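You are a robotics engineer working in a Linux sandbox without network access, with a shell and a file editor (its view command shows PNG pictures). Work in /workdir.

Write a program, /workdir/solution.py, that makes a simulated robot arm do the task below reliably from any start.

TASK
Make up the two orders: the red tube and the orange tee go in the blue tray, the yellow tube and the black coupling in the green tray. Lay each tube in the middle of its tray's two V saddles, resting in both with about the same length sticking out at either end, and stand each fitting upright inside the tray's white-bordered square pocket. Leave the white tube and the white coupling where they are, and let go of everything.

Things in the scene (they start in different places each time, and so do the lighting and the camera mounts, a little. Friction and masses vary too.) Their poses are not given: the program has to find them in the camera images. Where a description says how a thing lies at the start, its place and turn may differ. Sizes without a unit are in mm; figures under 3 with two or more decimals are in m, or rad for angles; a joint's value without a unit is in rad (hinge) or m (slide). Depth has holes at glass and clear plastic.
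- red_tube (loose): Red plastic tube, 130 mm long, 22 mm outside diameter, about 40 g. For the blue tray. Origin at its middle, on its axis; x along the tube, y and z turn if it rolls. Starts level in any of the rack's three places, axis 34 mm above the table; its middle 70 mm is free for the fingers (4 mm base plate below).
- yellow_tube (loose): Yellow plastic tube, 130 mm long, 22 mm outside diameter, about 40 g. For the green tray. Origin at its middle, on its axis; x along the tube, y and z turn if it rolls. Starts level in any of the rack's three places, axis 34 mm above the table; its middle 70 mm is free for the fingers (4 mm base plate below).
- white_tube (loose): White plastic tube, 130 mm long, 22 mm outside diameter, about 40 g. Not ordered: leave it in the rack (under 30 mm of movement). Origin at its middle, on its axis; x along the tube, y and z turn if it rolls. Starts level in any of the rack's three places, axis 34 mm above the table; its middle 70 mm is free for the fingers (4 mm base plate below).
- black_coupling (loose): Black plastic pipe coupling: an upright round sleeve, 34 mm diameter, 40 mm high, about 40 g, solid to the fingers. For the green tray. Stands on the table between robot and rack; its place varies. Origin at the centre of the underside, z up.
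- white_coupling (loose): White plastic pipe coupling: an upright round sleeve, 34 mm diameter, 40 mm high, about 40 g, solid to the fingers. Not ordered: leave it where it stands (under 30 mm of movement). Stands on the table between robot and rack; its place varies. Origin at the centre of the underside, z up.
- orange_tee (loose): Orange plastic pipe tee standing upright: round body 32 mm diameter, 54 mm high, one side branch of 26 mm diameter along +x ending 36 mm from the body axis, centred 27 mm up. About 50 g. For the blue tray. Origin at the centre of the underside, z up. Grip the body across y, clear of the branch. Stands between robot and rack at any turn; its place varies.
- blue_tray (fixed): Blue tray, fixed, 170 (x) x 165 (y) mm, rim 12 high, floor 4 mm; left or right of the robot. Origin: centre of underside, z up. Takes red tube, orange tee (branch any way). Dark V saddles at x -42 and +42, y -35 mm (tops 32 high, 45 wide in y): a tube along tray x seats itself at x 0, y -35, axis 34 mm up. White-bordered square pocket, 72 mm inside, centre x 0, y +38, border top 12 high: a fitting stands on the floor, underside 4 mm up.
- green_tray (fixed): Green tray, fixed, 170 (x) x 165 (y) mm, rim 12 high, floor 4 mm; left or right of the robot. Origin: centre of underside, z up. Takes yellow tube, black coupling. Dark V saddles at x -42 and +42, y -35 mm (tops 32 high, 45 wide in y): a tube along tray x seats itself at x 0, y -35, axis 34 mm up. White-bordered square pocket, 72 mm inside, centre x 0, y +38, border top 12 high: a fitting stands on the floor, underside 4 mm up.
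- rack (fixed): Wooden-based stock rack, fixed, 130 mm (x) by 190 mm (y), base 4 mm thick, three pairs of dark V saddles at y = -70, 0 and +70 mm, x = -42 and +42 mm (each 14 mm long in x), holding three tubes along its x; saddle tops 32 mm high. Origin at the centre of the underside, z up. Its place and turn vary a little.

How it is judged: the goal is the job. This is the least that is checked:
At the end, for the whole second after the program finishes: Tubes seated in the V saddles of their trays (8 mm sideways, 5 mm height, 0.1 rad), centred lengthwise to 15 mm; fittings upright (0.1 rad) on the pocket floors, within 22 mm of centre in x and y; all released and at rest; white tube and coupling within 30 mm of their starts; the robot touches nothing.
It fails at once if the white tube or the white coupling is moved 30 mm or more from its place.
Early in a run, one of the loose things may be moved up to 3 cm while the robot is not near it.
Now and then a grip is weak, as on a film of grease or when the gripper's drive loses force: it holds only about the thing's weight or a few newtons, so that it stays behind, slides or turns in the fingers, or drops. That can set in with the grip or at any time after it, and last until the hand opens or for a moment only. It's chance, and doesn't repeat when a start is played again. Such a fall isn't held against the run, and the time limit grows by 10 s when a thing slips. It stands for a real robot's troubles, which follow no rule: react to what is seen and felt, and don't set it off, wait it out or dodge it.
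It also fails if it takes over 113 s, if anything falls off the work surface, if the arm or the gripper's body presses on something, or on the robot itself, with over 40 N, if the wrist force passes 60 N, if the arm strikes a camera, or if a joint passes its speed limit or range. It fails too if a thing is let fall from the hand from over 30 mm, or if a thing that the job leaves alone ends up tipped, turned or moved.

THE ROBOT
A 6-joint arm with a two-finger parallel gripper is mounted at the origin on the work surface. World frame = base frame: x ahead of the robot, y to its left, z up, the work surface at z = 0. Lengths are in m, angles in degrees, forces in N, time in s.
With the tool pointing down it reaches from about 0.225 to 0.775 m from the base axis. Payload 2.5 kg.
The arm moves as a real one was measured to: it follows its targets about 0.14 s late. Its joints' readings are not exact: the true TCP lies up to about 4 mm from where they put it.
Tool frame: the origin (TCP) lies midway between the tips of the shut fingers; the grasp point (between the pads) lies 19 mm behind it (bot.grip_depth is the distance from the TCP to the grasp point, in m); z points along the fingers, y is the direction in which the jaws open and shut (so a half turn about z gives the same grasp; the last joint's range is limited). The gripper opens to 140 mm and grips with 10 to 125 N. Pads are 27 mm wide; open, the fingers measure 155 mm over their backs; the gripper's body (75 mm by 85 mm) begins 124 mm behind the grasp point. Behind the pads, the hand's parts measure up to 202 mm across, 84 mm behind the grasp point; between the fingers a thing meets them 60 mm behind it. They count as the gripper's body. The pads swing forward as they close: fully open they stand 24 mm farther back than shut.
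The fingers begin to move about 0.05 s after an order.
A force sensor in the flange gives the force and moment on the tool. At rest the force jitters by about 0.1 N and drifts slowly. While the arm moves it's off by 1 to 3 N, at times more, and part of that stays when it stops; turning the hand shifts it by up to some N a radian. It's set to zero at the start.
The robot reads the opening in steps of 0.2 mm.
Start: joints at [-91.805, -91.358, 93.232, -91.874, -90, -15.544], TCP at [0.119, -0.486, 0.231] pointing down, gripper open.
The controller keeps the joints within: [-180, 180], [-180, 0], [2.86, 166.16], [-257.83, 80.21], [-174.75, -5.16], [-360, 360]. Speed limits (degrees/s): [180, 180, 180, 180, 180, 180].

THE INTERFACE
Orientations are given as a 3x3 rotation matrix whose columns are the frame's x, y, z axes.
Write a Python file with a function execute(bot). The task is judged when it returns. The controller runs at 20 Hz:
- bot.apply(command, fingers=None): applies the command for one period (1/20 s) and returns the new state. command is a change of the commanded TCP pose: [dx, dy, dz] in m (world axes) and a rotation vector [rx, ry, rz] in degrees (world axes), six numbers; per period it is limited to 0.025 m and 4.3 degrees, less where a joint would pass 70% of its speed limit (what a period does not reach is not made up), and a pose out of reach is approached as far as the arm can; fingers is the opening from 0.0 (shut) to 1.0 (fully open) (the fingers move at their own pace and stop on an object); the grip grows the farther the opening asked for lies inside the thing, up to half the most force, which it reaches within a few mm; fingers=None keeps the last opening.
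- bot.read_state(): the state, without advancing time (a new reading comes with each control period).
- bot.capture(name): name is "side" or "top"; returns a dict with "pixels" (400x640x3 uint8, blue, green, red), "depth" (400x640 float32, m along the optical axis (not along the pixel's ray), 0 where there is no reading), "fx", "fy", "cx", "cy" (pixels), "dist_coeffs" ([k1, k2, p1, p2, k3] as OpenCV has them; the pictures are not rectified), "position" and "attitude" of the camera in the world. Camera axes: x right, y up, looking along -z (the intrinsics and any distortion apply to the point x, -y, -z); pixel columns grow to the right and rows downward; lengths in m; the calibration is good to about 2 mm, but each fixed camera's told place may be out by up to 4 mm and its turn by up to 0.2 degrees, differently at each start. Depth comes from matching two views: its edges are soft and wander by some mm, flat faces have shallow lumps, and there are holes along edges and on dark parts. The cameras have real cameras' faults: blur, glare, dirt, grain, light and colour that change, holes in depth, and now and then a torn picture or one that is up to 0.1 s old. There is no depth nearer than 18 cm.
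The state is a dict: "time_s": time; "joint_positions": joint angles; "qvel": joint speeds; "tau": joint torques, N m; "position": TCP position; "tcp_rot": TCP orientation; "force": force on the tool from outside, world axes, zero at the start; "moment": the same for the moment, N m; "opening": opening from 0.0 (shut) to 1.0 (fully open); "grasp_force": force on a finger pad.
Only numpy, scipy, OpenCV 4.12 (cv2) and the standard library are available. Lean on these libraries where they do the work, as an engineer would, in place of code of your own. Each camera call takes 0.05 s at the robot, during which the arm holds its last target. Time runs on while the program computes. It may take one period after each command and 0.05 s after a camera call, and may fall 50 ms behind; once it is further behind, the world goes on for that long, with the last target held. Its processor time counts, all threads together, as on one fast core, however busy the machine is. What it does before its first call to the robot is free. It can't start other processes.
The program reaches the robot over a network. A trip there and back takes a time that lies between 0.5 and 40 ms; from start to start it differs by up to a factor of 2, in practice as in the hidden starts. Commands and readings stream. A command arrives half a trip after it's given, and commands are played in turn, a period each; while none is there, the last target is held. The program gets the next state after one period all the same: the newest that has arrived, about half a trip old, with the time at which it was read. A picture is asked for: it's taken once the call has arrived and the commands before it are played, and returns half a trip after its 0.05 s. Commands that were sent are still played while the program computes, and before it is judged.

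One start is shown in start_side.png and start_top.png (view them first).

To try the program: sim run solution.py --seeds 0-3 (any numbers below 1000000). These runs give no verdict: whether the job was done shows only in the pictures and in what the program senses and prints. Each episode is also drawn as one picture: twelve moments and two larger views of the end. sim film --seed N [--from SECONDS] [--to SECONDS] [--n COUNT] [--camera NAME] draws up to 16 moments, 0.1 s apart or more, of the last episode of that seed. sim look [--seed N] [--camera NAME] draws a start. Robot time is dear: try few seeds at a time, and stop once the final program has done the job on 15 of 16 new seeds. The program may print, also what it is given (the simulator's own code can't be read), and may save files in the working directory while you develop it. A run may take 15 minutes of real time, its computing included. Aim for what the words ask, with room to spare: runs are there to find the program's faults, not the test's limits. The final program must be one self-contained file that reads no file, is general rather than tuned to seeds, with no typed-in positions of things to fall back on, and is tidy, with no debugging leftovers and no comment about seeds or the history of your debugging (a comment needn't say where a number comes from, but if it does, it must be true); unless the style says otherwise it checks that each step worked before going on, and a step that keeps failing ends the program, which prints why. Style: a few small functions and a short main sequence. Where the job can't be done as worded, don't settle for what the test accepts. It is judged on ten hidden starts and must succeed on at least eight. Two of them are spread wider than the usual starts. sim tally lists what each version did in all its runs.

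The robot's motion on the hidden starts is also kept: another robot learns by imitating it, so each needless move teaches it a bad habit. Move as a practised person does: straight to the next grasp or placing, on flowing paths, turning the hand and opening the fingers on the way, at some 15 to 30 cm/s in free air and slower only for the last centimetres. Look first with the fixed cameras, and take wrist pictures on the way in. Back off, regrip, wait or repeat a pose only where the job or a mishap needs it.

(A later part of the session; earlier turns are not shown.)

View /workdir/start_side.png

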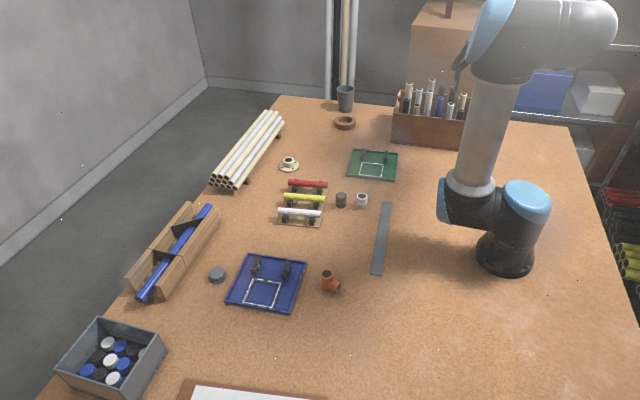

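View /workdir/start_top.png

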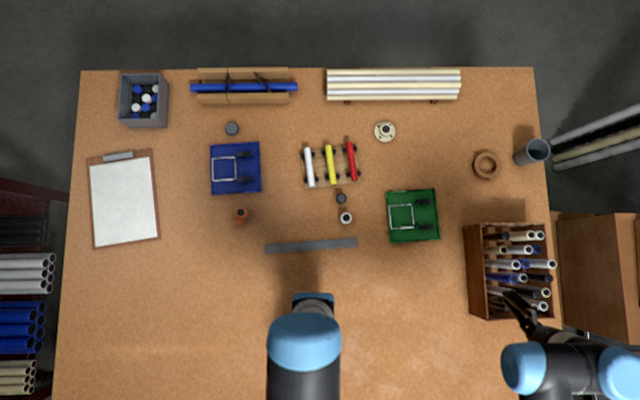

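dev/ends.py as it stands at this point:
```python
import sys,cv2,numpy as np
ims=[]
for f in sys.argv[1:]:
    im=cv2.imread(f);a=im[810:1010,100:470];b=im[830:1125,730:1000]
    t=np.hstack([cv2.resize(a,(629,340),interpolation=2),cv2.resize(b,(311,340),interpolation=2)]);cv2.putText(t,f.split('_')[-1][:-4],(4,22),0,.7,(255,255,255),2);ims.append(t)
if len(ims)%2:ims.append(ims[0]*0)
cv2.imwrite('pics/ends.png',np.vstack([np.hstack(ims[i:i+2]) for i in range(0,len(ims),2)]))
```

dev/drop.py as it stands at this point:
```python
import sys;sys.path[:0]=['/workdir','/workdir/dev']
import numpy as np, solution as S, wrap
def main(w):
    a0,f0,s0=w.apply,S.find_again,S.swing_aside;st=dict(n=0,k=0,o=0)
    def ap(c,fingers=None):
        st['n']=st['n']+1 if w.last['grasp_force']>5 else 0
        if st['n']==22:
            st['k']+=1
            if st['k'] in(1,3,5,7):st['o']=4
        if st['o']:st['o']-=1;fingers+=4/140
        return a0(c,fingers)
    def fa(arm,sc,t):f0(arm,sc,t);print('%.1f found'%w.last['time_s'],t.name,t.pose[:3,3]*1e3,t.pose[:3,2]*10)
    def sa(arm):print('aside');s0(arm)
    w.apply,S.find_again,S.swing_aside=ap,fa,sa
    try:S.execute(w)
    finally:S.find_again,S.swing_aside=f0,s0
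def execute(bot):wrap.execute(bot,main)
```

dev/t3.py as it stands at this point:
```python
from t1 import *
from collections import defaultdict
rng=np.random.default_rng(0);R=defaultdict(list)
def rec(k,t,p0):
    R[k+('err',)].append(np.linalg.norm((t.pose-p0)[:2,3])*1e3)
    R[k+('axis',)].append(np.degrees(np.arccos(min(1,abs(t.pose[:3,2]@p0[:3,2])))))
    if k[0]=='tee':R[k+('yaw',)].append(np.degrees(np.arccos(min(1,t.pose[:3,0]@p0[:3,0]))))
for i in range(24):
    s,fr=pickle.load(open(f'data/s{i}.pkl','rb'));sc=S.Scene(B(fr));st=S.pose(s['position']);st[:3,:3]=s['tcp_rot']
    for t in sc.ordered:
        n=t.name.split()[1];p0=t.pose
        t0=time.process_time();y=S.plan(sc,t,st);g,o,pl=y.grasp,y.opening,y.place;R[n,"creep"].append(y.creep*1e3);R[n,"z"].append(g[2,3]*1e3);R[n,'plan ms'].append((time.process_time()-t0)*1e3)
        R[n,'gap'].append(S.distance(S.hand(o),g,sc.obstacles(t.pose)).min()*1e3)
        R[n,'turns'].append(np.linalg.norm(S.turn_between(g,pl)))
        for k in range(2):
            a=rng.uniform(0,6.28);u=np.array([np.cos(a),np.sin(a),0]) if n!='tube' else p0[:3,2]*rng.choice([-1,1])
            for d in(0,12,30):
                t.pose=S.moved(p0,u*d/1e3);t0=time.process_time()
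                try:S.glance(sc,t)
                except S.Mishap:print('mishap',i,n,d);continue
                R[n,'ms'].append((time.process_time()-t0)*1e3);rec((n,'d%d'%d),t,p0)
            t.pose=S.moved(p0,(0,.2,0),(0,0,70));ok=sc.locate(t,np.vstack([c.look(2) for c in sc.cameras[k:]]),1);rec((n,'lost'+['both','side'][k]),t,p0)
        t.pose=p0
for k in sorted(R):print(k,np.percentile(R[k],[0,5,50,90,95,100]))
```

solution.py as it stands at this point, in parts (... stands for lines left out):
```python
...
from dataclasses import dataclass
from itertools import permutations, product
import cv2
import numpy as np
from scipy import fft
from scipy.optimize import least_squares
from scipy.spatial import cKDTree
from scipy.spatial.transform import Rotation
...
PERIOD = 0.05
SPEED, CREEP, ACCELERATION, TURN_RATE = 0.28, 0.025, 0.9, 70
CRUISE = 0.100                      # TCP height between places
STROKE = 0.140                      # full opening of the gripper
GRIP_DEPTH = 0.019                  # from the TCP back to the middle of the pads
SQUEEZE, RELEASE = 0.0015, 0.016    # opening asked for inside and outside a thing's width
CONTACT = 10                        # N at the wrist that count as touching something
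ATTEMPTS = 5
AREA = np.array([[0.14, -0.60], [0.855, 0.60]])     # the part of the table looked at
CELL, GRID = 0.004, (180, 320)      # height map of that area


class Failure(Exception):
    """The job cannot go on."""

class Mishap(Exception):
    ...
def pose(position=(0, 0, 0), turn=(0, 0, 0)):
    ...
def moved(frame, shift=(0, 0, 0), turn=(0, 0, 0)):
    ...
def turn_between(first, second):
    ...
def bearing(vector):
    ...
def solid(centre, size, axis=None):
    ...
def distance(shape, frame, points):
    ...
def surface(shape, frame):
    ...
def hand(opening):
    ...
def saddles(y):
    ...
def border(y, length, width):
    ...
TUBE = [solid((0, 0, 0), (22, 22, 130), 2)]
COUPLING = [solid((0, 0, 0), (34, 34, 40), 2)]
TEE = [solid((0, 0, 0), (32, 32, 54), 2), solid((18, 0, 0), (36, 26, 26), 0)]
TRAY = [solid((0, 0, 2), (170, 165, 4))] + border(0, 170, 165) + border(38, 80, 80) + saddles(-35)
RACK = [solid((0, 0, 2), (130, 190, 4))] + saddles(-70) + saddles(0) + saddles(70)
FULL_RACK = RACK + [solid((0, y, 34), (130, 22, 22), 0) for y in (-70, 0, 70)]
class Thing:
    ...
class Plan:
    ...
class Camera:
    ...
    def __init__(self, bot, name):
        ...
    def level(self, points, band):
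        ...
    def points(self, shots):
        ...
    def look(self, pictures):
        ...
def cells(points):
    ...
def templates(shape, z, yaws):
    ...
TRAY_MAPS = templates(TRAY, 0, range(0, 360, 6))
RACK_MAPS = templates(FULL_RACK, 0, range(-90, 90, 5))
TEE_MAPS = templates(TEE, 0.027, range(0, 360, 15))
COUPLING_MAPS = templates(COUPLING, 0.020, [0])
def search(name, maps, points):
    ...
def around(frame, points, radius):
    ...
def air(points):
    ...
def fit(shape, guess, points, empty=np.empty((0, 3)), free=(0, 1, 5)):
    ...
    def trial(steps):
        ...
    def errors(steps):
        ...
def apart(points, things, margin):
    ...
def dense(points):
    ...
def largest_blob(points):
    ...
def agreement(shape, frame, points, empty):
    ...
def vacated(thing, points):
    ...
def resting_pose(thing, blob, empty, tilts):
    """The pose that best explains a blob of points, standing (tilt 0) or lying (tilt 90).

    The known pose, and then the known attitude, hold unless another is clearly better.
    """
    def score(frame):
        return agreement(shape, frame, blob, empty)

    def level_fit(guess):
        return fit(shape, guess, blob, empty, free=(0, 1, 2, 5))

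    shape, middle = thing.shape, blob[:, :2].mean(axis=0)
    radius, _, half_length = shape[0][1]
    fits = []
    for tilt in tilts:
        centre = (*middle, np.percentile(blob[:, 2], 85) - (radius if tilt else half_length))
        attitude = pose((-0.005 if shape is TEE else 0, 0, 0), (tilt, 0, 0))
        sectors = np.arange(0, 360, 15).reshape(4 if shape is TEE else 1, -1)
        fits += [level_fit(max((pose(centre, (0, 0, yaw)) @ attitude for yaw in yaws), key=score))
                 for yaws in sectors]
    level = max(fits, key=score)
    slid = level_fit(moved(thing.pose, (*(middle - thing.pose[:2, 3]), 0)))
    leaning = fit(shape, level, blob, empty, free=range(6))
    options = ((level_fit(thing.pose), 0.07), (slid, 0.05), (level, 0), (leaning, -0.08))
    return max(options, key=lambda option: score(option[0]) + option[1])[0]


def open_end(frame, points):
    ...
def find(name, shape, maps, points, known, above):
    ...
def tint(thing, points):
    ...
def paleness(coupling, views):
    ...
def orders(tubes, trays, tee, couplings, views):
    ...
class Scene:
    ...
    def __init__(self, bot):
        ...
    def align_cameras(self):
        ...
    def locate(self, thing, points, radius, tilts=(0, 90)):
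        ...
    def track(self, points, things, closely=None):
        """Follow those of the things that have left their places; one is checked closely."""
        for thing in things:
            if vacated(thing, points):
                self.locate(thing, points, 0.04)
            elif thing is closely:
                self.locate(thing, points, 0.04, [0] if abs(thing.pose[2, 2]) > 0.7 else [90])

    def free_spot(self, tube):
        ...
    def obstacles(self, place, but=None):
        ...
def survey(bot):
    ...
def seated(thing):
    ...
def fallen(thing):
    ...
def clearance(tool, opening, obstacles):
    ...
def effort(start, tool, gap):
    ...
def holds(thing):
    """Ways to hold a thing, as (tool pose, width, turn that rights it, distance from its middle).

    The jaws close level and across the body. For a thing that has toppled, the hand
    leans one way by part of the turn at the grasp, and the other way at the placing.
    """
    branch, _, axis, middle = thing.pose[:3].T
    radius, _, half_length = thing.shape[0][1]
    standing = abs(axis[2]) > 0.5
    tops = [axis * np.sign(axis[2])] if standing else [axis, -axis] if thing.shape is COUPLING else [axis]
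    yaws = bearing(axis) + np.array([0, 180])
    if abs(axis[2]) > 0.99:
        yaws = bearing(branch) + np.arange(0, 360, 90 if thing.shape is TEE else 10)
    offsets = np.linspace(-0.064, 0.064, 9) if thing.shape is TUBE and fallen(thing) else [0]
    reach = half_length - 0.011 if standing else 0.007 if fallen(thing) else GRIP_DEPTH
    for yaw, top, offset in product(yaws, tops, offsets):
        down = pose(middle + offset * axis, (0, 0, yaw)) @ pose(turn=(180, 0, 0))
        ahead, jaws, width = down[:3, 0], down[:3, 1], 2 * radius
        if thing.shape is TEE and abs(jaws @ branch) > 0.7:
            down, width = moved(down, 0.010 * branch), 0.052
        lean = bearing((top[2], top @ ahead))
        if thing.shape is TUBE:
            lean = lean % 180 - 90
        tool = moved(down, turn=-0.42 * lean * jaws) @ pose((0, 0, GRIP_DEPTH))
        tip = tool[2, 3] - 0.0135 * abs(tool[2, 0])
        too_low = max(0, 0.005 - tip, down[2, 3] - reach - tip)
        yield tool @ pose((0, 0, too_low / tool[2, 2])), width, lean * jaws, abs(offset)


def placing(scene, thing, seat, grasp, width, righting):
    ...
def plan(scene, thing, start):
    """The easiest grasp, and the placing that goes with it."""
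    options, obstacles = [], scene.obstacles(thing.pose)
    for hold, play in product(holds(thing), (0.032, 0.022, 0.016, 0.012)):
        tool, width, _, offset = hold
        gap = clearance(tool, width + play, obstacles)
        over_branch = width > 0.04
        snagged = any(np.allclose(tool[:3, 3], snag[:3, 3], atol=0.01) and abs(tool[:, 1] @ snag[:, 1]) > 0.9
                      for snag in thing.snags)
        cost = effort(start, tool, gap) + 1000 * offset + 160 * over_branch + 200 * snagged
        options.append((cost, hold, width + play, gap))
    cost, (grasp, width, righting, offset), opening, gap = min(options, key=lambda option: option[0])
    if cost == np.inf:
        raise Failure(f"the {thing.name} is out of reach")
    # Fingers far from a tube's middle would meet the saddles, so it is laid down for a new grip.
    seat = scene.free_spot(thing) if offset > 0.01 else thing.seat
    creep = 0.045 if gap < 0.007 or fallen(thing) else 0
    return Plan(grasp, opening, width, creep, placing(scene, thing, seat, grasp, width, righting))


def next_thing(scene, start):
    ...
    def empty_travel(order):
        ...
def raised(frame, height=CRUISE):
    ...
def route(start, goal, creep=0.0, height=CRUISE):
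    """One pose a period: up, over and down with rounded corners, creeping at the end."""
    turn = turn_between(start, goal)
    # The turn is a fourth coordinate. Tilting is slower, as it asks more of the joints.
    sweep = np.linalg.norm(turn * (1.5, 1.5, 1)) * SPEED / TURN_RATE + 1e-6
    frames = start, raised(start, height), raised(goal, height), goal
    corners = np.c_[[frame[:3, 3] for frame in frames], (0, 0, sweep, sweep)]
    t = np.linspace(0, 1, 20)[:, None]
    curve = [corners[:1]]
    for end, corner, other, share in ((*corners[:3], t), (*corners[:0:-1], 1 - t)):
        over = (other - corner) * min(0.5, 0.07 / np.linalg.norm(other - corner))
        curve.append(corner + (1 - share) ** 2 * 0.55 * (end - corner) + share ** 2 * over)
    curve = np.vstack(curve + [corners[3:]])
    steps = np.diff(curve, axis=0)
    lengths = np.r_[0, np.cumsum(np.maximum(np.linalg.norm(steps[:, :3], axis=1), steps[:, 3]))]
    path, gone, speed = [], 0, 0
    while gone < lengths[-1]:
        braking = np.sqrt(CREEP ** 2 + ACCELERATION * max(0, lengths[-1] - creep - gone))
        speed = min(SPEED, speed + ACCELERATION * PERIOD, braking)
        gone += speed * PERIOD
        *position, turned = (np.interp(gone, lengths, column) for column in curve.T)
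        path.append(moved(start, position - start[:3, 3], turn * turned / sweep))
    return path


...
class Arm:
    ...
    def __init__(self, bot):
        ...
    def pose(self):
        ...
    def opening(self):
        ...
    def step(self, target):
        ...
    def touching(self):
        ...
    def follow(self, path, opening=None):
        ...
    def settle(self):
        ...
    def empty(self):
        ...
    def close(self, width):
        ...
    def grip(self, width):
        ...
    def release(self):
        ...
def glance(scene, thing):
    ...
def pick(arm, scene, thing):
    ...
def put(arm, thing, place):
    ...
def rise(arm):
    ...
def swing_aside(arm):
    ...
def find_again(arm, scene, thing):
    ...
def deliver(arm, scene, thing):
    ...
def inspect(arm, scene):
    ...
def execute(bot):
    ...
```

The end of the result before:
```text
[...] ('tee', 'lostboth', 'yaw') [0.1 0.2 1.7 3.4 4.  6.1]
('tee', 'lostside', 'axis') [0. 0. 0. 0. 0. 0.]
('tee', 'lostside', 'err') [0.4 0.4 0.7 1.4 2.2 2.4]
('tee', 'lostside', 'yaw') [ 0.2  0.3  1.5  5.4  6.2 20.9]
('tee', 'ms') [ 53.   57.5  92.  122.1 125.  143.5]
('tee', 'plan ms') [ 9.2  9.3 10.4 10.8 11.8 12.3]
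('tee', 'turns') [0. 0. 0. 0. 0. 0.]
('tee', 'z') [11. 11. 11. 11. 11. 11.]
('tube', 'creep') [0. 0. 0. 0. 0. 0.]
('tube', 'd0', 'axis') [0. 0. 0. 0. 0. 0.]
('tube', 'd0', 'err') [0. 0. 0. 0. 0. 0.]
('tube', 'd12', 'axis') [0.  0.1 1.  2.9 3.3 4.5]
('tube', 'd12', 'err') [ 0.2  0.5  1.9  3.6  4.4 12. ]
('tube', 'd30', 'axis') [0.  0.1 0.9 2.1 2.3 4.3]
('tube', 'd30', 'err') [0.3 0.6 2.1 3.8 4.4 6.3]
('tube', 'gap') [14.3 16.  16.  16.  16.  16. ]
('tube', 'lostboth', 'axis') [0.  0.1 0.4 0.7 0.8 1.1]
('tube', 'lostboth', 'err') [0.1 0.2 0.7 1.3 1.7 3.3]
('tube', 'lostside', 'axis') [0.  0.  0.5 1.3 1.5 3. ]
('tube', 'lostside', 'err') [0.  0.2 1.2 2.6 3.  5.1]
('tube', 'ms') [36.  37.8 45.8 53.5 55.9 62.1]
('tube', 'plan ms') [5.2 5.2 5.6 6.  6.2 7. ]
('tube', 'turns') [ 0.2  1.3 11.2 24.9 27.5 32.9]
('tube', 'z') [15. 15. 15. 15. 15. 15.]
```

```bash
cd /workdir; python3 - <<'E'
s=open('solution.py').read()
def rep(a,b):
    global s
    assert a in s,a
    s=s.replace(a,b)
rep('''    level = max(fits, key=score)
    slid = level_fit(moved(thing.pose, (*(middle - thing.pose[:2, 3]), 0)))
''','''    slid = level_fit(moved(thing.pose, (*(middle - thing.pose[:2, 3]), 0)))
    level = max(fits + [slid], key=score)
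''')
rep("0.04, [0] if abs(thing.pose[2, 2]) > 0.7 else [90])","0.04, tilts=())")
open('solution.py','w').write(s)
E
OMP_NUM_THREADS=1 python3 dev/t3.py | grep -e "'ms" -e "err" -e mishap -e "d0"; sim run dev/drop.py --seeds 6-8
```

```text
('coupling', 'd0', 'axis') [0. 0. 0. 0. 0. 0.]
('coupling', 'd0', 'err') [0. 0. 0. 0. 0. 0.]
('coupling', 'd12', 'err') [0.3 0.5 1.5 3.6 3.9 4.4]
('coupling', 'd30', 'err') [0.5 0.5 1.4 2.7 3.3 3.7]
('coupling', 'lostboth', 'err') [0.2 0.2 0.4 0.9 1.1 1.2]
('coupling', 'lostside', 'err') [0.4 0.6 1.  1.9 2.  2.5]
('coupling', 'ms') [18.7 30.3 42.3 50.1 52.1 55.3]
('tee', 'd0', 'axis') [0. 0. 0. 0. 0. 0.]
('tee', 'd0', 'err') [0. 0. 0. 0. 0. 0.]
('tee', 'd0', 'yaw') [0. 0. 0. 0. 0. 0.]
('tee', 'd12', 'err') [0.2 0.4 1.4 2.5 2.9 3.3]
('tee', 'd30', 'err') [0.3 0.4 1.4 2.9 3.1 3.4]
('tee', 'lostboth', 'err') [0.1 0.2 0.5 1.1 1.2 1.4]
('tee', 'lostside', 'err') [0.4 0.4 0.7 1.4 2.2 2.4]
('tee', 'ms') [ 30.4  32.4  90.4 116.6 118.6 137.9]
('tube', 'd0', 'axis') [0. 0. 0. 0. 0. 0.]
('tube', 'd0', 'err') [0. 0. 0. 0. 0. 0.]
('tube', 'd12', 'err') [ 0.2  0.5  1.9  3.6  4.4 12. ]
('tube', 'd30', 'err') [0.3 0.6 2.1 3.8 4.4 6.3]
('tube', 'lostboth', 'err') [0.1 0.2 0.7 1.3 1.7 3.3]
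('tube', 'lostside', 'err') [0.  0.2 1.2 2.6 3.  5.1]
('tube', 'ms') [28.8 30.4 37.4 52.4 53.9 60.3]
seed 6: ran (50.03 s, 0.72 s of it while the program computed)
  peaks (forces smoothed over 0.04 s; joint_speed as a share of its limit): {'wrist_N': 20.51, 'joint_speed': 0.38}
  printed:
    The black coupling: it slipped from the fingers.
    5.6 shifted orange tee [-18.1  -8.7  -1.7] [ 0.  0. 10.]
    aside
    8.3 found black coupling [ 617.7 -320.3   24.2] [-9.9  1.6  0. ]
    The yellow tube: it slipped from the fingers.
    21.0 found yellow tube [ 571.1 -350.5   21.6] [ 9.9 -1.3  0. ]
    The yellow tube: it slipped from the fingers.
    25.4 found yellow tube [ 571.3 -344.3   22.2] [10.  -0.8  0. ]
    26.7 shifted yellow tube [ 1.  -8.4 -2.2] [ 9.7 -2.5  0. ]
    31.9 shifted yellow tube [-5.6  8.6 -5.2] [ 9.7 -2.4  0. ]
    The yellow tube: it slipped from the fingers.
    36.6 found yellow tube [ 541.1 -392.6   32. ] [-10.    0.7   0. ]
    The yellow tube: the fingers landed on something.
    39.9 found yellow tube [ 541.1 -392.6   32. ] [-10.    0.7   0. ]
    The yellow tube: the fingers landed on something.
    42.7 shifted black coupling [-3.7  6.4 -0.6] [-0. -0. 10.]
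    42.7 found yellow tube [ 541.1 -392.6   32. ] [-10.    0.7   0. ]
    43.3 shifted yellow tube [ 2.  14.6 -0.2] [-9.9 -1.3  0. ]
    The yellow tube: it is not where it was.
    43.7 found yellow tube [ 537.2 -394.4   32.5] [-10.    0.7   0. ]
    The yellow tube: the fingers did not close on its body.
    48.3 found yellow tube [ 537.2 -394.4   32.5] [-10.    0.7   0. ]
    Stopped: the yellow tube was not delivered in 5 attempts.
    /workdir/data/r17746369.pkl
      red tube [   1.8 -404.   186.7] 17.6;  yellow tube [  1.    0.9 -21.8] 0.0;  orange tee [  51.4 -249.8   -4.9] 0.0;  black coupling [-3.9  5.9 -0.4] 0.0;
seed 7: ran (53.33 s, 1.05 s of it while the program computed)
  peaks (forces smoothed over 0.04 s; joint_speed as a share of its limit): {'wrist_N': 17.42, 'joint_speed': 0.36}
  printed:
    The orange tee: it slipped from the fingers.
    5.9 shifted black coupling [25.3  6.6 -0.7] [ 0.  0. 10.]
    aside
    8.3 found orange tee [ 380.5 -218.4   17.5] [-10.   -0.2   0. ]
    The red tube: it slipped from the fingers.
    20.2 shifted orange tee [-4.5  0.6 -1.6] [-0. -0. 10.]
    20.2 found red tube [ 533.1 -189.5   10.1] [-9.6  2.7  0. ]
    22.1 shifted red tube [ 4.3  1.4 -1.7] [-9.8  2.   0. ]
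    The yellow tube: it slipped from the fingers.
    31.1 found yellow tube [549.5 143.6  10.4] [10.  -0.2  0. ]
    The yellow tube: it slipped from the fingers.
    41.7 found yellow tube [465.2 201.8  32.4] [9.9 1.4 0. ]
    Both orders are made up.
    /workdir/data/r17741840.pkl
      red tube [ 1.3 -0.6 -2.2] 0.2;  yellow tube [ 2.1  0.1 -0.6] 0.1;  orange tee [-6.1 -1.6  0.1] 0.0;  black coupling [-2.4 -0.6 -0.9] 0.0;
seed 8: ran (55.19 s, 0.93 s of it while the program computed)
  peaks (forces smoothed over 0.04 s; joint_speed as a share of its limit): {'wrist_N': 22.7, 'joint_speed': 0.39}
  printed:
    2.7 shifted orange tee [16.5  3.8 -2.1] [ 0.  0. 10.]
    The orange tee: it slipped from the fingers.
    5.4 found orange tee [521.2  -5.9  13.9] [ 8.5 -5.3 -0. ]
    The black coupling: it slipped from the fingers.
    18.1 found black coupling [552.  -40.8  20.6] [ 0.  0. 10.]
    The yellow tube: it slipped from the fingers.
    26.4 found yellow tube [ 587.5 -332.9   23. ] [ 9.9 -1.1  0. ]
    The yellow tube: it slipped from the fingers.
    37.0 found yellow tube [ 499.5 -381.6   21.9] [10.  -0.9  0. ]
    Both orders are made up.
    /workdir/data/r17750098.pkl
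      red tube [ 0.9 -0.4 -0.6] 0.6;  yellow tube [ 1.9 -0.4  0.8] 0.4;  orange tee [-1.9 -4.5 -0.5] 0.0;  black coupling [-4.1 -2.6  0.2] 0.0;
seed 6 drawn, picture: /workdir/pics/film_47_6.png
seed 7 drawn, picture: /workdir/pics/film_47_7.png
seed 8 drawn, picture: /workdir/pics/film_47_8.png
3 run
```

```bash
cd /workdir; python3 - <<'E'
s=open('solution.py').read()
def rep(a,b):
    global s
    assert a in s,a
    s=s.replace(a,b)
rep("    offsets = np.linspace(-0.064, 0.064, 9) if thing.shape is TUBE and fallen(thing) else [0]\n","    offsets = 0.0125 * np.arange(-5, 6) if thing.shape is TUBE else [0]\n")
rep("    reach = half_length - 0.011 if standing else 0.007 if fallen(thing) else GRIP_DEPTH\n","")
rep("        too_low = max(0, 0.005","""        shallow = fallen(thing) or abs(offset) > OFF_MIDDLE
        reach = half_length - 0.011 if standing else 0.007 if shallow else GRIP_DEPTH
        too_low = max(0, 0.005""")
rep("if offset > 0.01 else","if offset > OFF_MIDDLE else")
rep("ATTEMPTS = 5\n","OFF_MIDDLE = 0.013                  # farthest hold from a tube's middle that clears the saddles\nATTEMPTS = 5\n")
rep("    tops = [axis * np.sign(axis[2])] if standing else [axis, -axis] if thing.shape is COUPLING else [axis]\n","""    tops = [axis * np.sign(axis[2]) if standing else axis]
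    if thing.shape is COUPLING and not standing:
        tops.append(-axis)
""")
rep("""        snagged = any(np.allclose(tool[:3, 3], snag[:3, 3], atol=0.01) and abs(tool[:, 1] @ snag[:, 1]) > 0.9
                      for snag in thing.snags)""","""        snagged = any(np.allclose(tool[:, 3], snag[:, 3], atol=0.01)
                      and abs(tool[:, 1] @ snag[:, 1]) > 0.9 for snag in thing.snags)""")
open('solution.py','w').write(s)
E
cat > dev/off.py <<'E'
import sys;sys.path[:0]=['/workdir','/workdir/dev']
import solution as S, wrap
def main(w):
    p0=S.put;off={'red tube':.022,'yellow tube':-.016}
    S.put=lambda arm,t,pl:p0(arm,t,pl)
    q0=S.plan
    def plan(sc,t,st):
        y=q0(sc,t,st)
        if t.name in off:
            d=off[t.name]/2;y.grasp=y.grasp@S.pose((-d,0,0));y.place=y.place@S.pose((d,0,0))
        return y
    def put(arm,t,pl):
        p0(arm,t,pl)
        if off.pop(t.name,0):t.pose=t.seat
    S.plan,S.put=plan,put
    try:S.execute(w)
    finally:S.plan,S.put=q0,p0
def execute(bot):wrap.execute(bot,main)
E
sed -i 's/R\[n,"creep"\].append(y.creep\*1e3)/R[n,"creep"].append(y.creep*1e3);R[n,"off"].append(np.linalg.norm((g-t.pose)[:2,3])*1e3)/' dev/t3.py
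OMP_NUM_THREADS=1 python3 dev/t3.py | grep -e off -e creep -e plan -e "'z'" -e mishap; sim run dev/off.py --seeds 6; python3 dev/ends.py pics/film_47_[78].png $(ls -t pics/film_* | head -1)
```

View /workdir/pics/ends.png

```text
('coupling', 'creep') [0. 0. 0. 0. 0. 0.]
('coupling', 'off') [0. 0. 0. 0. 0. 0.]
('coupling', 'plan ms') [20.6 21.1 24.3 26.1 26.9 27.4]
('coupling', 'z') [11. 11. 11. 11. 11. 11.]
('tee', 'creep') [0. 0. 0. 0. 0. 0.]
('tee', 'off') [0. 0. 0. 0. 0. 0.]
('tee', 'plan ms') [ 8.7  9.   9.8 10.6 11.3 12.1]
('tee', 'z') [11. 11. 11. 11. 11. 11.]
('tube', 'creep') [0. 0. 0. 0. 0. 0.]
('tube', 'off') [0. 0. 0. 0. 0. 0.]
('tube', 'plan ms') [13.9 14.3 15.3 16.4 16.5 18.1]
('tube', 'z') [15. 15. 15. 15. 15. 15.]
seed 6: ran (39.83 s, 0.78 s of it while the program computed)
  peaks (forces smoothed over 0.04 s; joint_speed as a share of its limit): {'wrist_N': 17.33, 'joint_speed': 0.45}
  printed:
    6.4 shifted orange tee [-17.5  -7.6  -2.1] [ 0.  0. 10.]
    10.7 shifted yellow tube [-13.5   2.8  -0.3] [10.  -0.4  0. ]
    15.2 shifted red tube [22.4 -1.3 -0.9] [10.  -0.5  0. ]
    Both orders are made up.
    /workdir/data/r18164262.pkl
      red tube [ 1.1 -0.2 -0.6] 0.6;  yellow tube [ 0.3  1.1 -0.3] 1.5;  orange tee [-0.1 -3.  -0.1] 0.0;  black coupling [-3.8 -0.6 -1.1] 0.0;
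seed 6 drawn, picture: /workdir/pics/film_48_6.png
1 run
```

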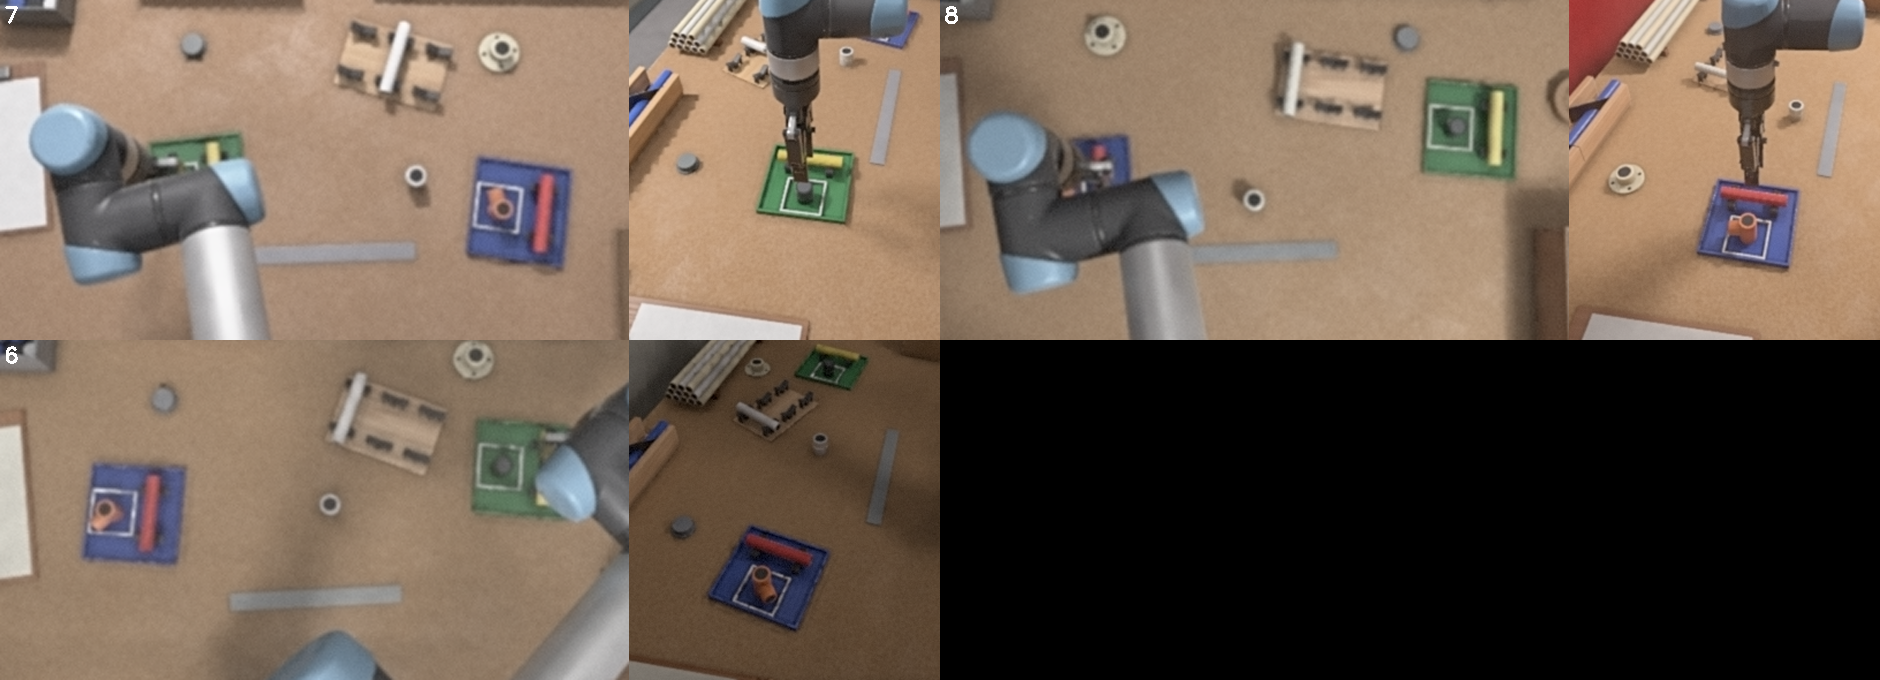

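```bash
cd /workdir; python3 - <<'E'
s=open('solution.py').read()
def rep(a,b):
    global s
    assert a in s,a
    s=s.replace(a,b)
rep("        over_branch = width > 0.04\n","        makeshift = width > 0.04 or offset > OFF_MIDDLE     # over the tee's branch, or at a tube's end\n")
rep("160 * over_branch","160 * makeshift")
rep('''    """One pose a period: up, over''','''    """One pose a period: up, over''')
open('solution.py','w').write(s)
E
awk 'length>105' solution.py; grep -n -i -e seed -e dbg -e pickle -e 'open(' solution.py; wc -l solution.py; sim run solution.py --seeds 100-107 | grep -v drawn; python3 dev/ends.py pics/film_*_10[0-7].png
```

View /workdir/pics/ends.png

```text
786 solution.py
seed 100: ran (24.91 s, 0.61 s of it while the program computed)
  peaks (forces smoothed over 0.04 s; joint_speed as a share of its limit): {'wrist_N': 17.28, 'joint_speed': 0.37}
  printed:
    Both orders are made up.
seed 101: ran (20.48 s, 0.47 s of it while the program computed)
  peaks (forces smoothed over 0.04 s; joint_speed as a share of its limit): {'wrist_N': 19.68, 'joint_speed': 0.34}
  printed:
    Both orders are made up.
seed 102: ran (25.25 s, 0.47 s of it while the program computed)
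  peaks (forces smoothed over 0.04 s; joint_speed as a share of its limit): {'wrist_N': 29.95, 'joint_speed': 0.29}
  printed:
    The red tube: it slipped from the fingers.
    Both orders are made up.
seed 103: ran (24.75 s, 0.5 s of it while the program computed)
  peaks (forces smoothed over 0.04 s; joint_speed as a share of its limit): {'wrist_N': 26.52, 'joint_speed': 0.28}
  printed:
    Both orders are made up.
seed 104: ran (22.01 s, 0.36 s of it while the program computed)
  peaks (forces smoothed over 0.04 s; joint_speed as a share of its limit): {'wrist_N': 21.62, 'joint_speed': 0.28}
  printed:
    Both orders are made up.
seed 105: ran (23.77 s, 0.42 s of it while the program computed)
  peaks (forces smoothed over 0.04 s; joint_speed as a share of its limit): {'wrist_N': 15.19, 'joint_speed': 0.22}
  printed:
    Both orders are made up.
seed 106: ran (21.17 s, 0.4 s of it while the program computed)
  peaks (forces smoothed over 0.04 s; joint_speed as a share of its limit): {'wrist_N': 20.64, 'joint_speed': 0.49}
  printed:
    Both orders are made up.
seed 107: ran (23.86 s, 0.53 s of it while the program computed)
  peaks (forces smoothed over 0.04 s; joint_speed as a share of its limit): {'wrist_N': 12.13, 'joint_speed': 0.48}
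  printed:
    Both orders are made up.
8 run
```

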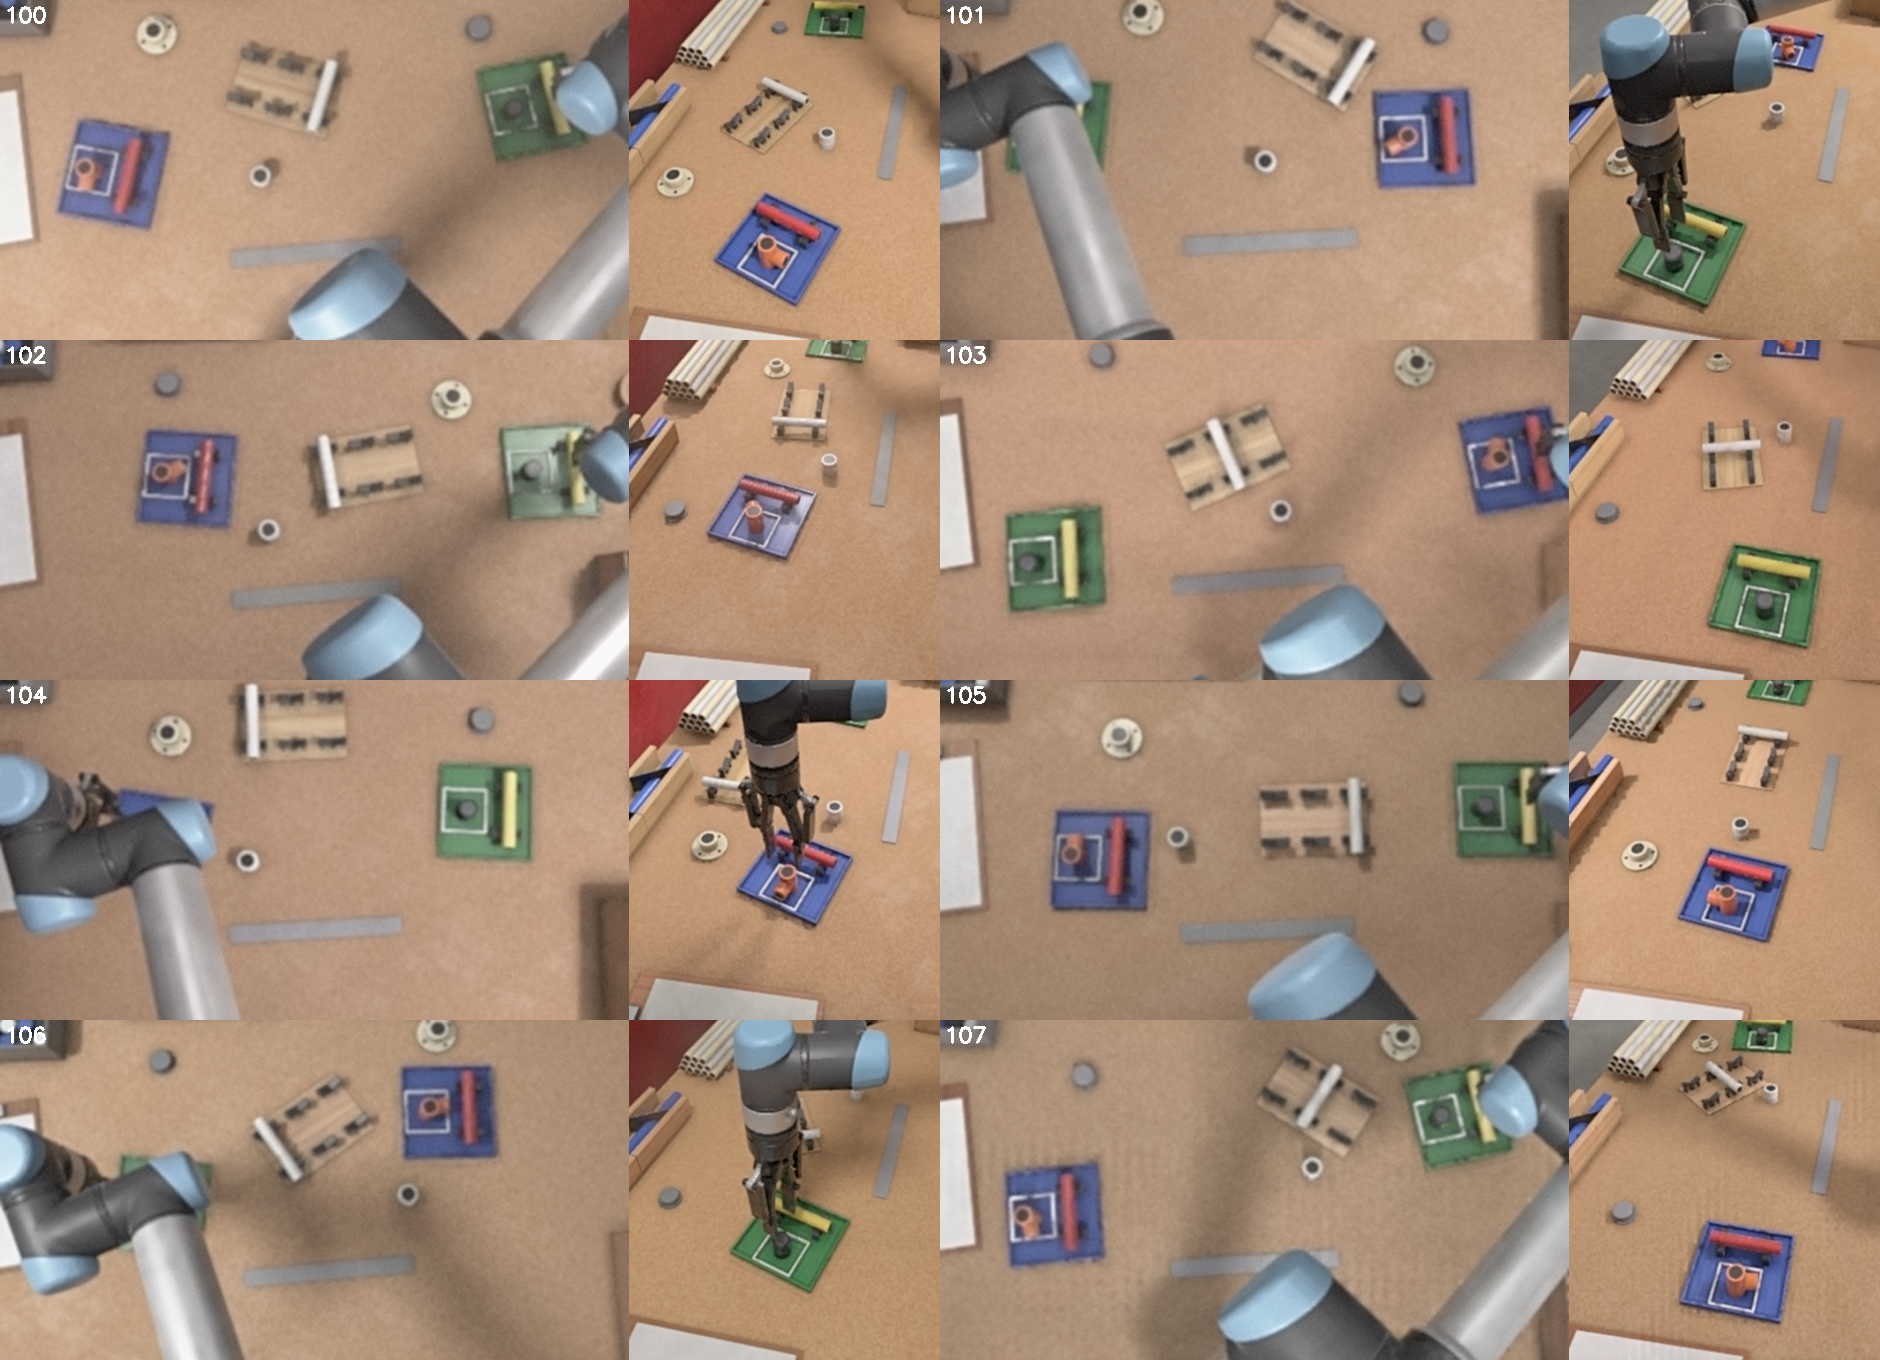

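```bash
cd /workdir; sim run solution.py --seeds 108-115 | grep -v drawn; python3 dev/ends.py pics/film_*_10[89].png pics/film_*_11[0-5].png; sim tally | tail -25
```

View /workdir/pics/ends.png

```text
seed 108: ran (22.2 s, 0.49 s of it while the program computed)
  peaks (forces smoothed over 0.04 s; joint_speed as a share of its limit): {'wrist_N': 25.43, 'joint_speed': 0.44}
  printed:
    Both orders are made up.
seed 109: ran (22.97 s, 0.42 s of it while the program computed)
  peaks (forces smoothed over 0.04 s; joint_speed as a share of its limit): {'wrist_N': 16.23, 'joint_speed': 0.27}
  printed:
    Both orders are made up.
seed 110: ran (22.94 s, 0.4 s of it while the program computed)
  peaks (forces smoothed over 0.04 s; joint_speed as a share of its limit): {'wrist_N': 18.44, 'joint_speed': 0.49}
  printed:
    Both orders are made up.
seed 111: ran (20.92 s, 0.43 s of it while the program computed)
  peaks (forces smoothed over 0.04 s; joint_speed as a share of its limit): {'wrist_N': 19.5, 'joint_speed': 0.49}
  printed:
    Both orders are made up.
seed 112: ran (22.46 s, 0.45 s of it while the program computed)
  peaks (forces smoothed over 0.04 s; joint_speed as a share of its limit): {'wrist_N': 22.42, 'joint_speed': 0.21}
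  printed:
    Both orders are made up.
seed 113: ran (21.37 s, 0.46 s of it while the program computed)
  peaks (forces smoothed over 0.04 s; joint_speed as a share of its limit): {'wrist_N': 18.39, 'joint_speed': 0.55}
  printed:
    Both orders are made up.
seed 114: ran (21.12 s, 0.44 s of it while the program computed)
  peaks (forces smoothed over 0.04 s; joint_speed as a share of its limit): {'wrist_N': 19.54, 'joint_speed': 0.24}
  printed:
    Both orders are made up.
seed 115: ran (21.09 s, 0.51 s of it while the program computed)
  peaks (forces smoothed over 0.04 s; joint_speed as a share of its limit): {'wrist_N': 18.72, 'joint_speed': 0.49}
  printed:
    Both orders are made up.
8 run
version 1, dev/grab.py: 2 runs, on seeds 0-1; peak wrist force 0 N, highest fall 0 mm, largest shift of a thing to be left alone 0 mm
version 2, dev/grab.py: 22 runs, on seeds 2-23; peak wrist force 0 N, highest fall 0 mm, largest shift of a thing to be left alone 0 mm
version 3, dev/exp.py: 1 runs, on seeds 9; peak wrist force 8 N, highest fall 0 mm, largest shift of a thing to be left alone 0 mm
version 4, dev/wrap.py: 1 runs, on seeds 9; peak wrist force 25 N, highest fall 0 mm, largest shift of a thing to be left alone 0 mm
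version 5, dev/wrap.py: 4 runs, on seeds 0-3; peak wrist force 20 N, highest fall 0 mm, largest shift of a thing to be left alone 0 mm
version 6, dev/stage.py: 2 runs, on seeds 3-4; peak wrist force 28 N, highest fall 4 mm, largest shift of a thing to be left alone 0 mm
version 7, dev/stage.py: 2 runs, on seeds 4-5; peak wrist force 19 N, highest fall 0 mm, largest shift of a thing to be left alone 0 mm
version 8, dev/wrap.py: 8 runs, on seeds 30-37; peak wrist force 28 N, highest fall 0 mm, largest shift of a thing to be left alone 0 mm
version 9, dev/drop.py: 5 runs, on seeds 6-8; peak wrist force 68 N, highest fall 81 mm, largest shift of a thing to be left alone 2 mm
version 10, dev/off.py: 1 runs, on seeds 6; peak wrist force 17 N, highest fall 1 mm, largest shift of a thing to be left alone 0 mm
version 11, solution.py as it stands: 16 runs, on seeds 100-115; peak wrist force 30 N, highest fall 3 mm, largest shift of a thing to be left alone 0 mm
```

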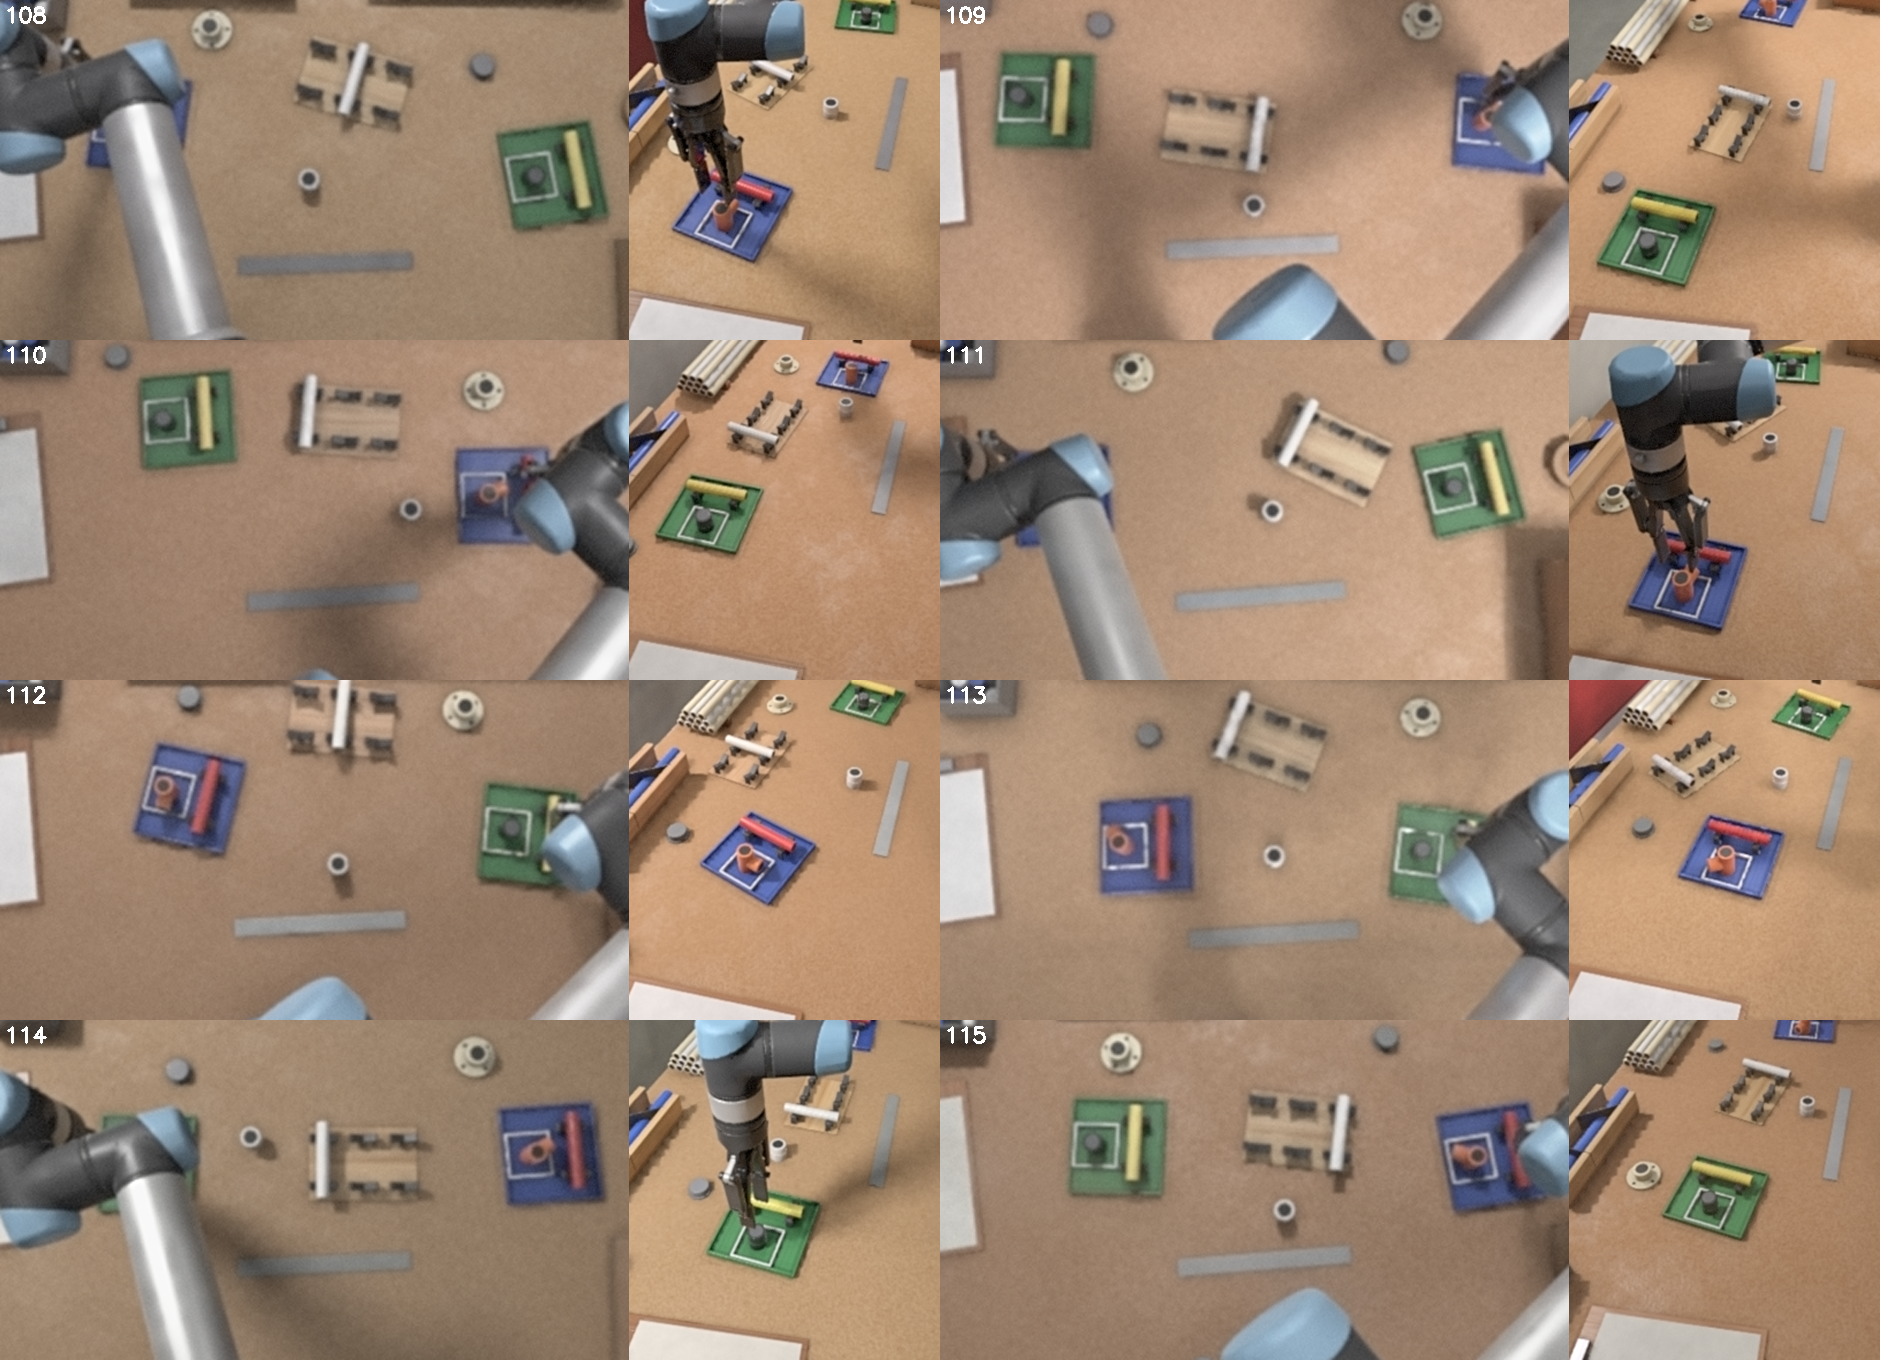

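```bash
cd /workdir; python3 -c "
import cv2,glob
im=cv2.imread(glob.glob('pics/film_*_109.png')[0]);cv2.imwrite('pics/m1.png',cv2.resize(im[770:900,840:1030],None,fx=4,fy=4,interpolation=2))"
```

View /workdir/pics/m1.png

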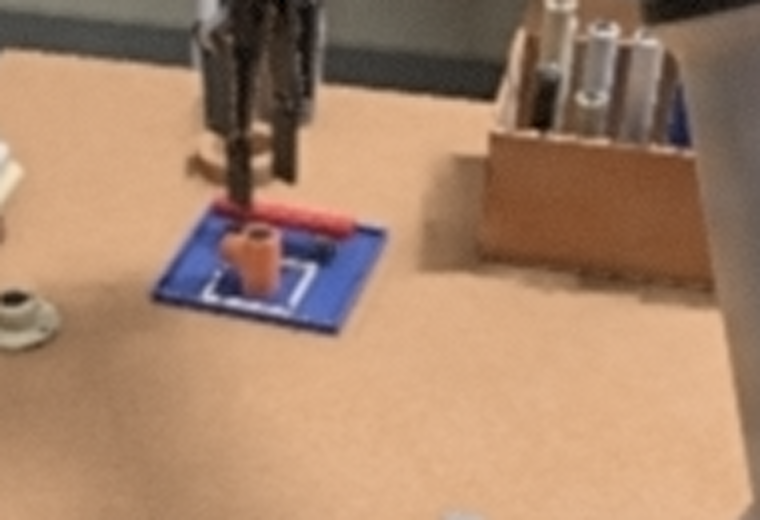

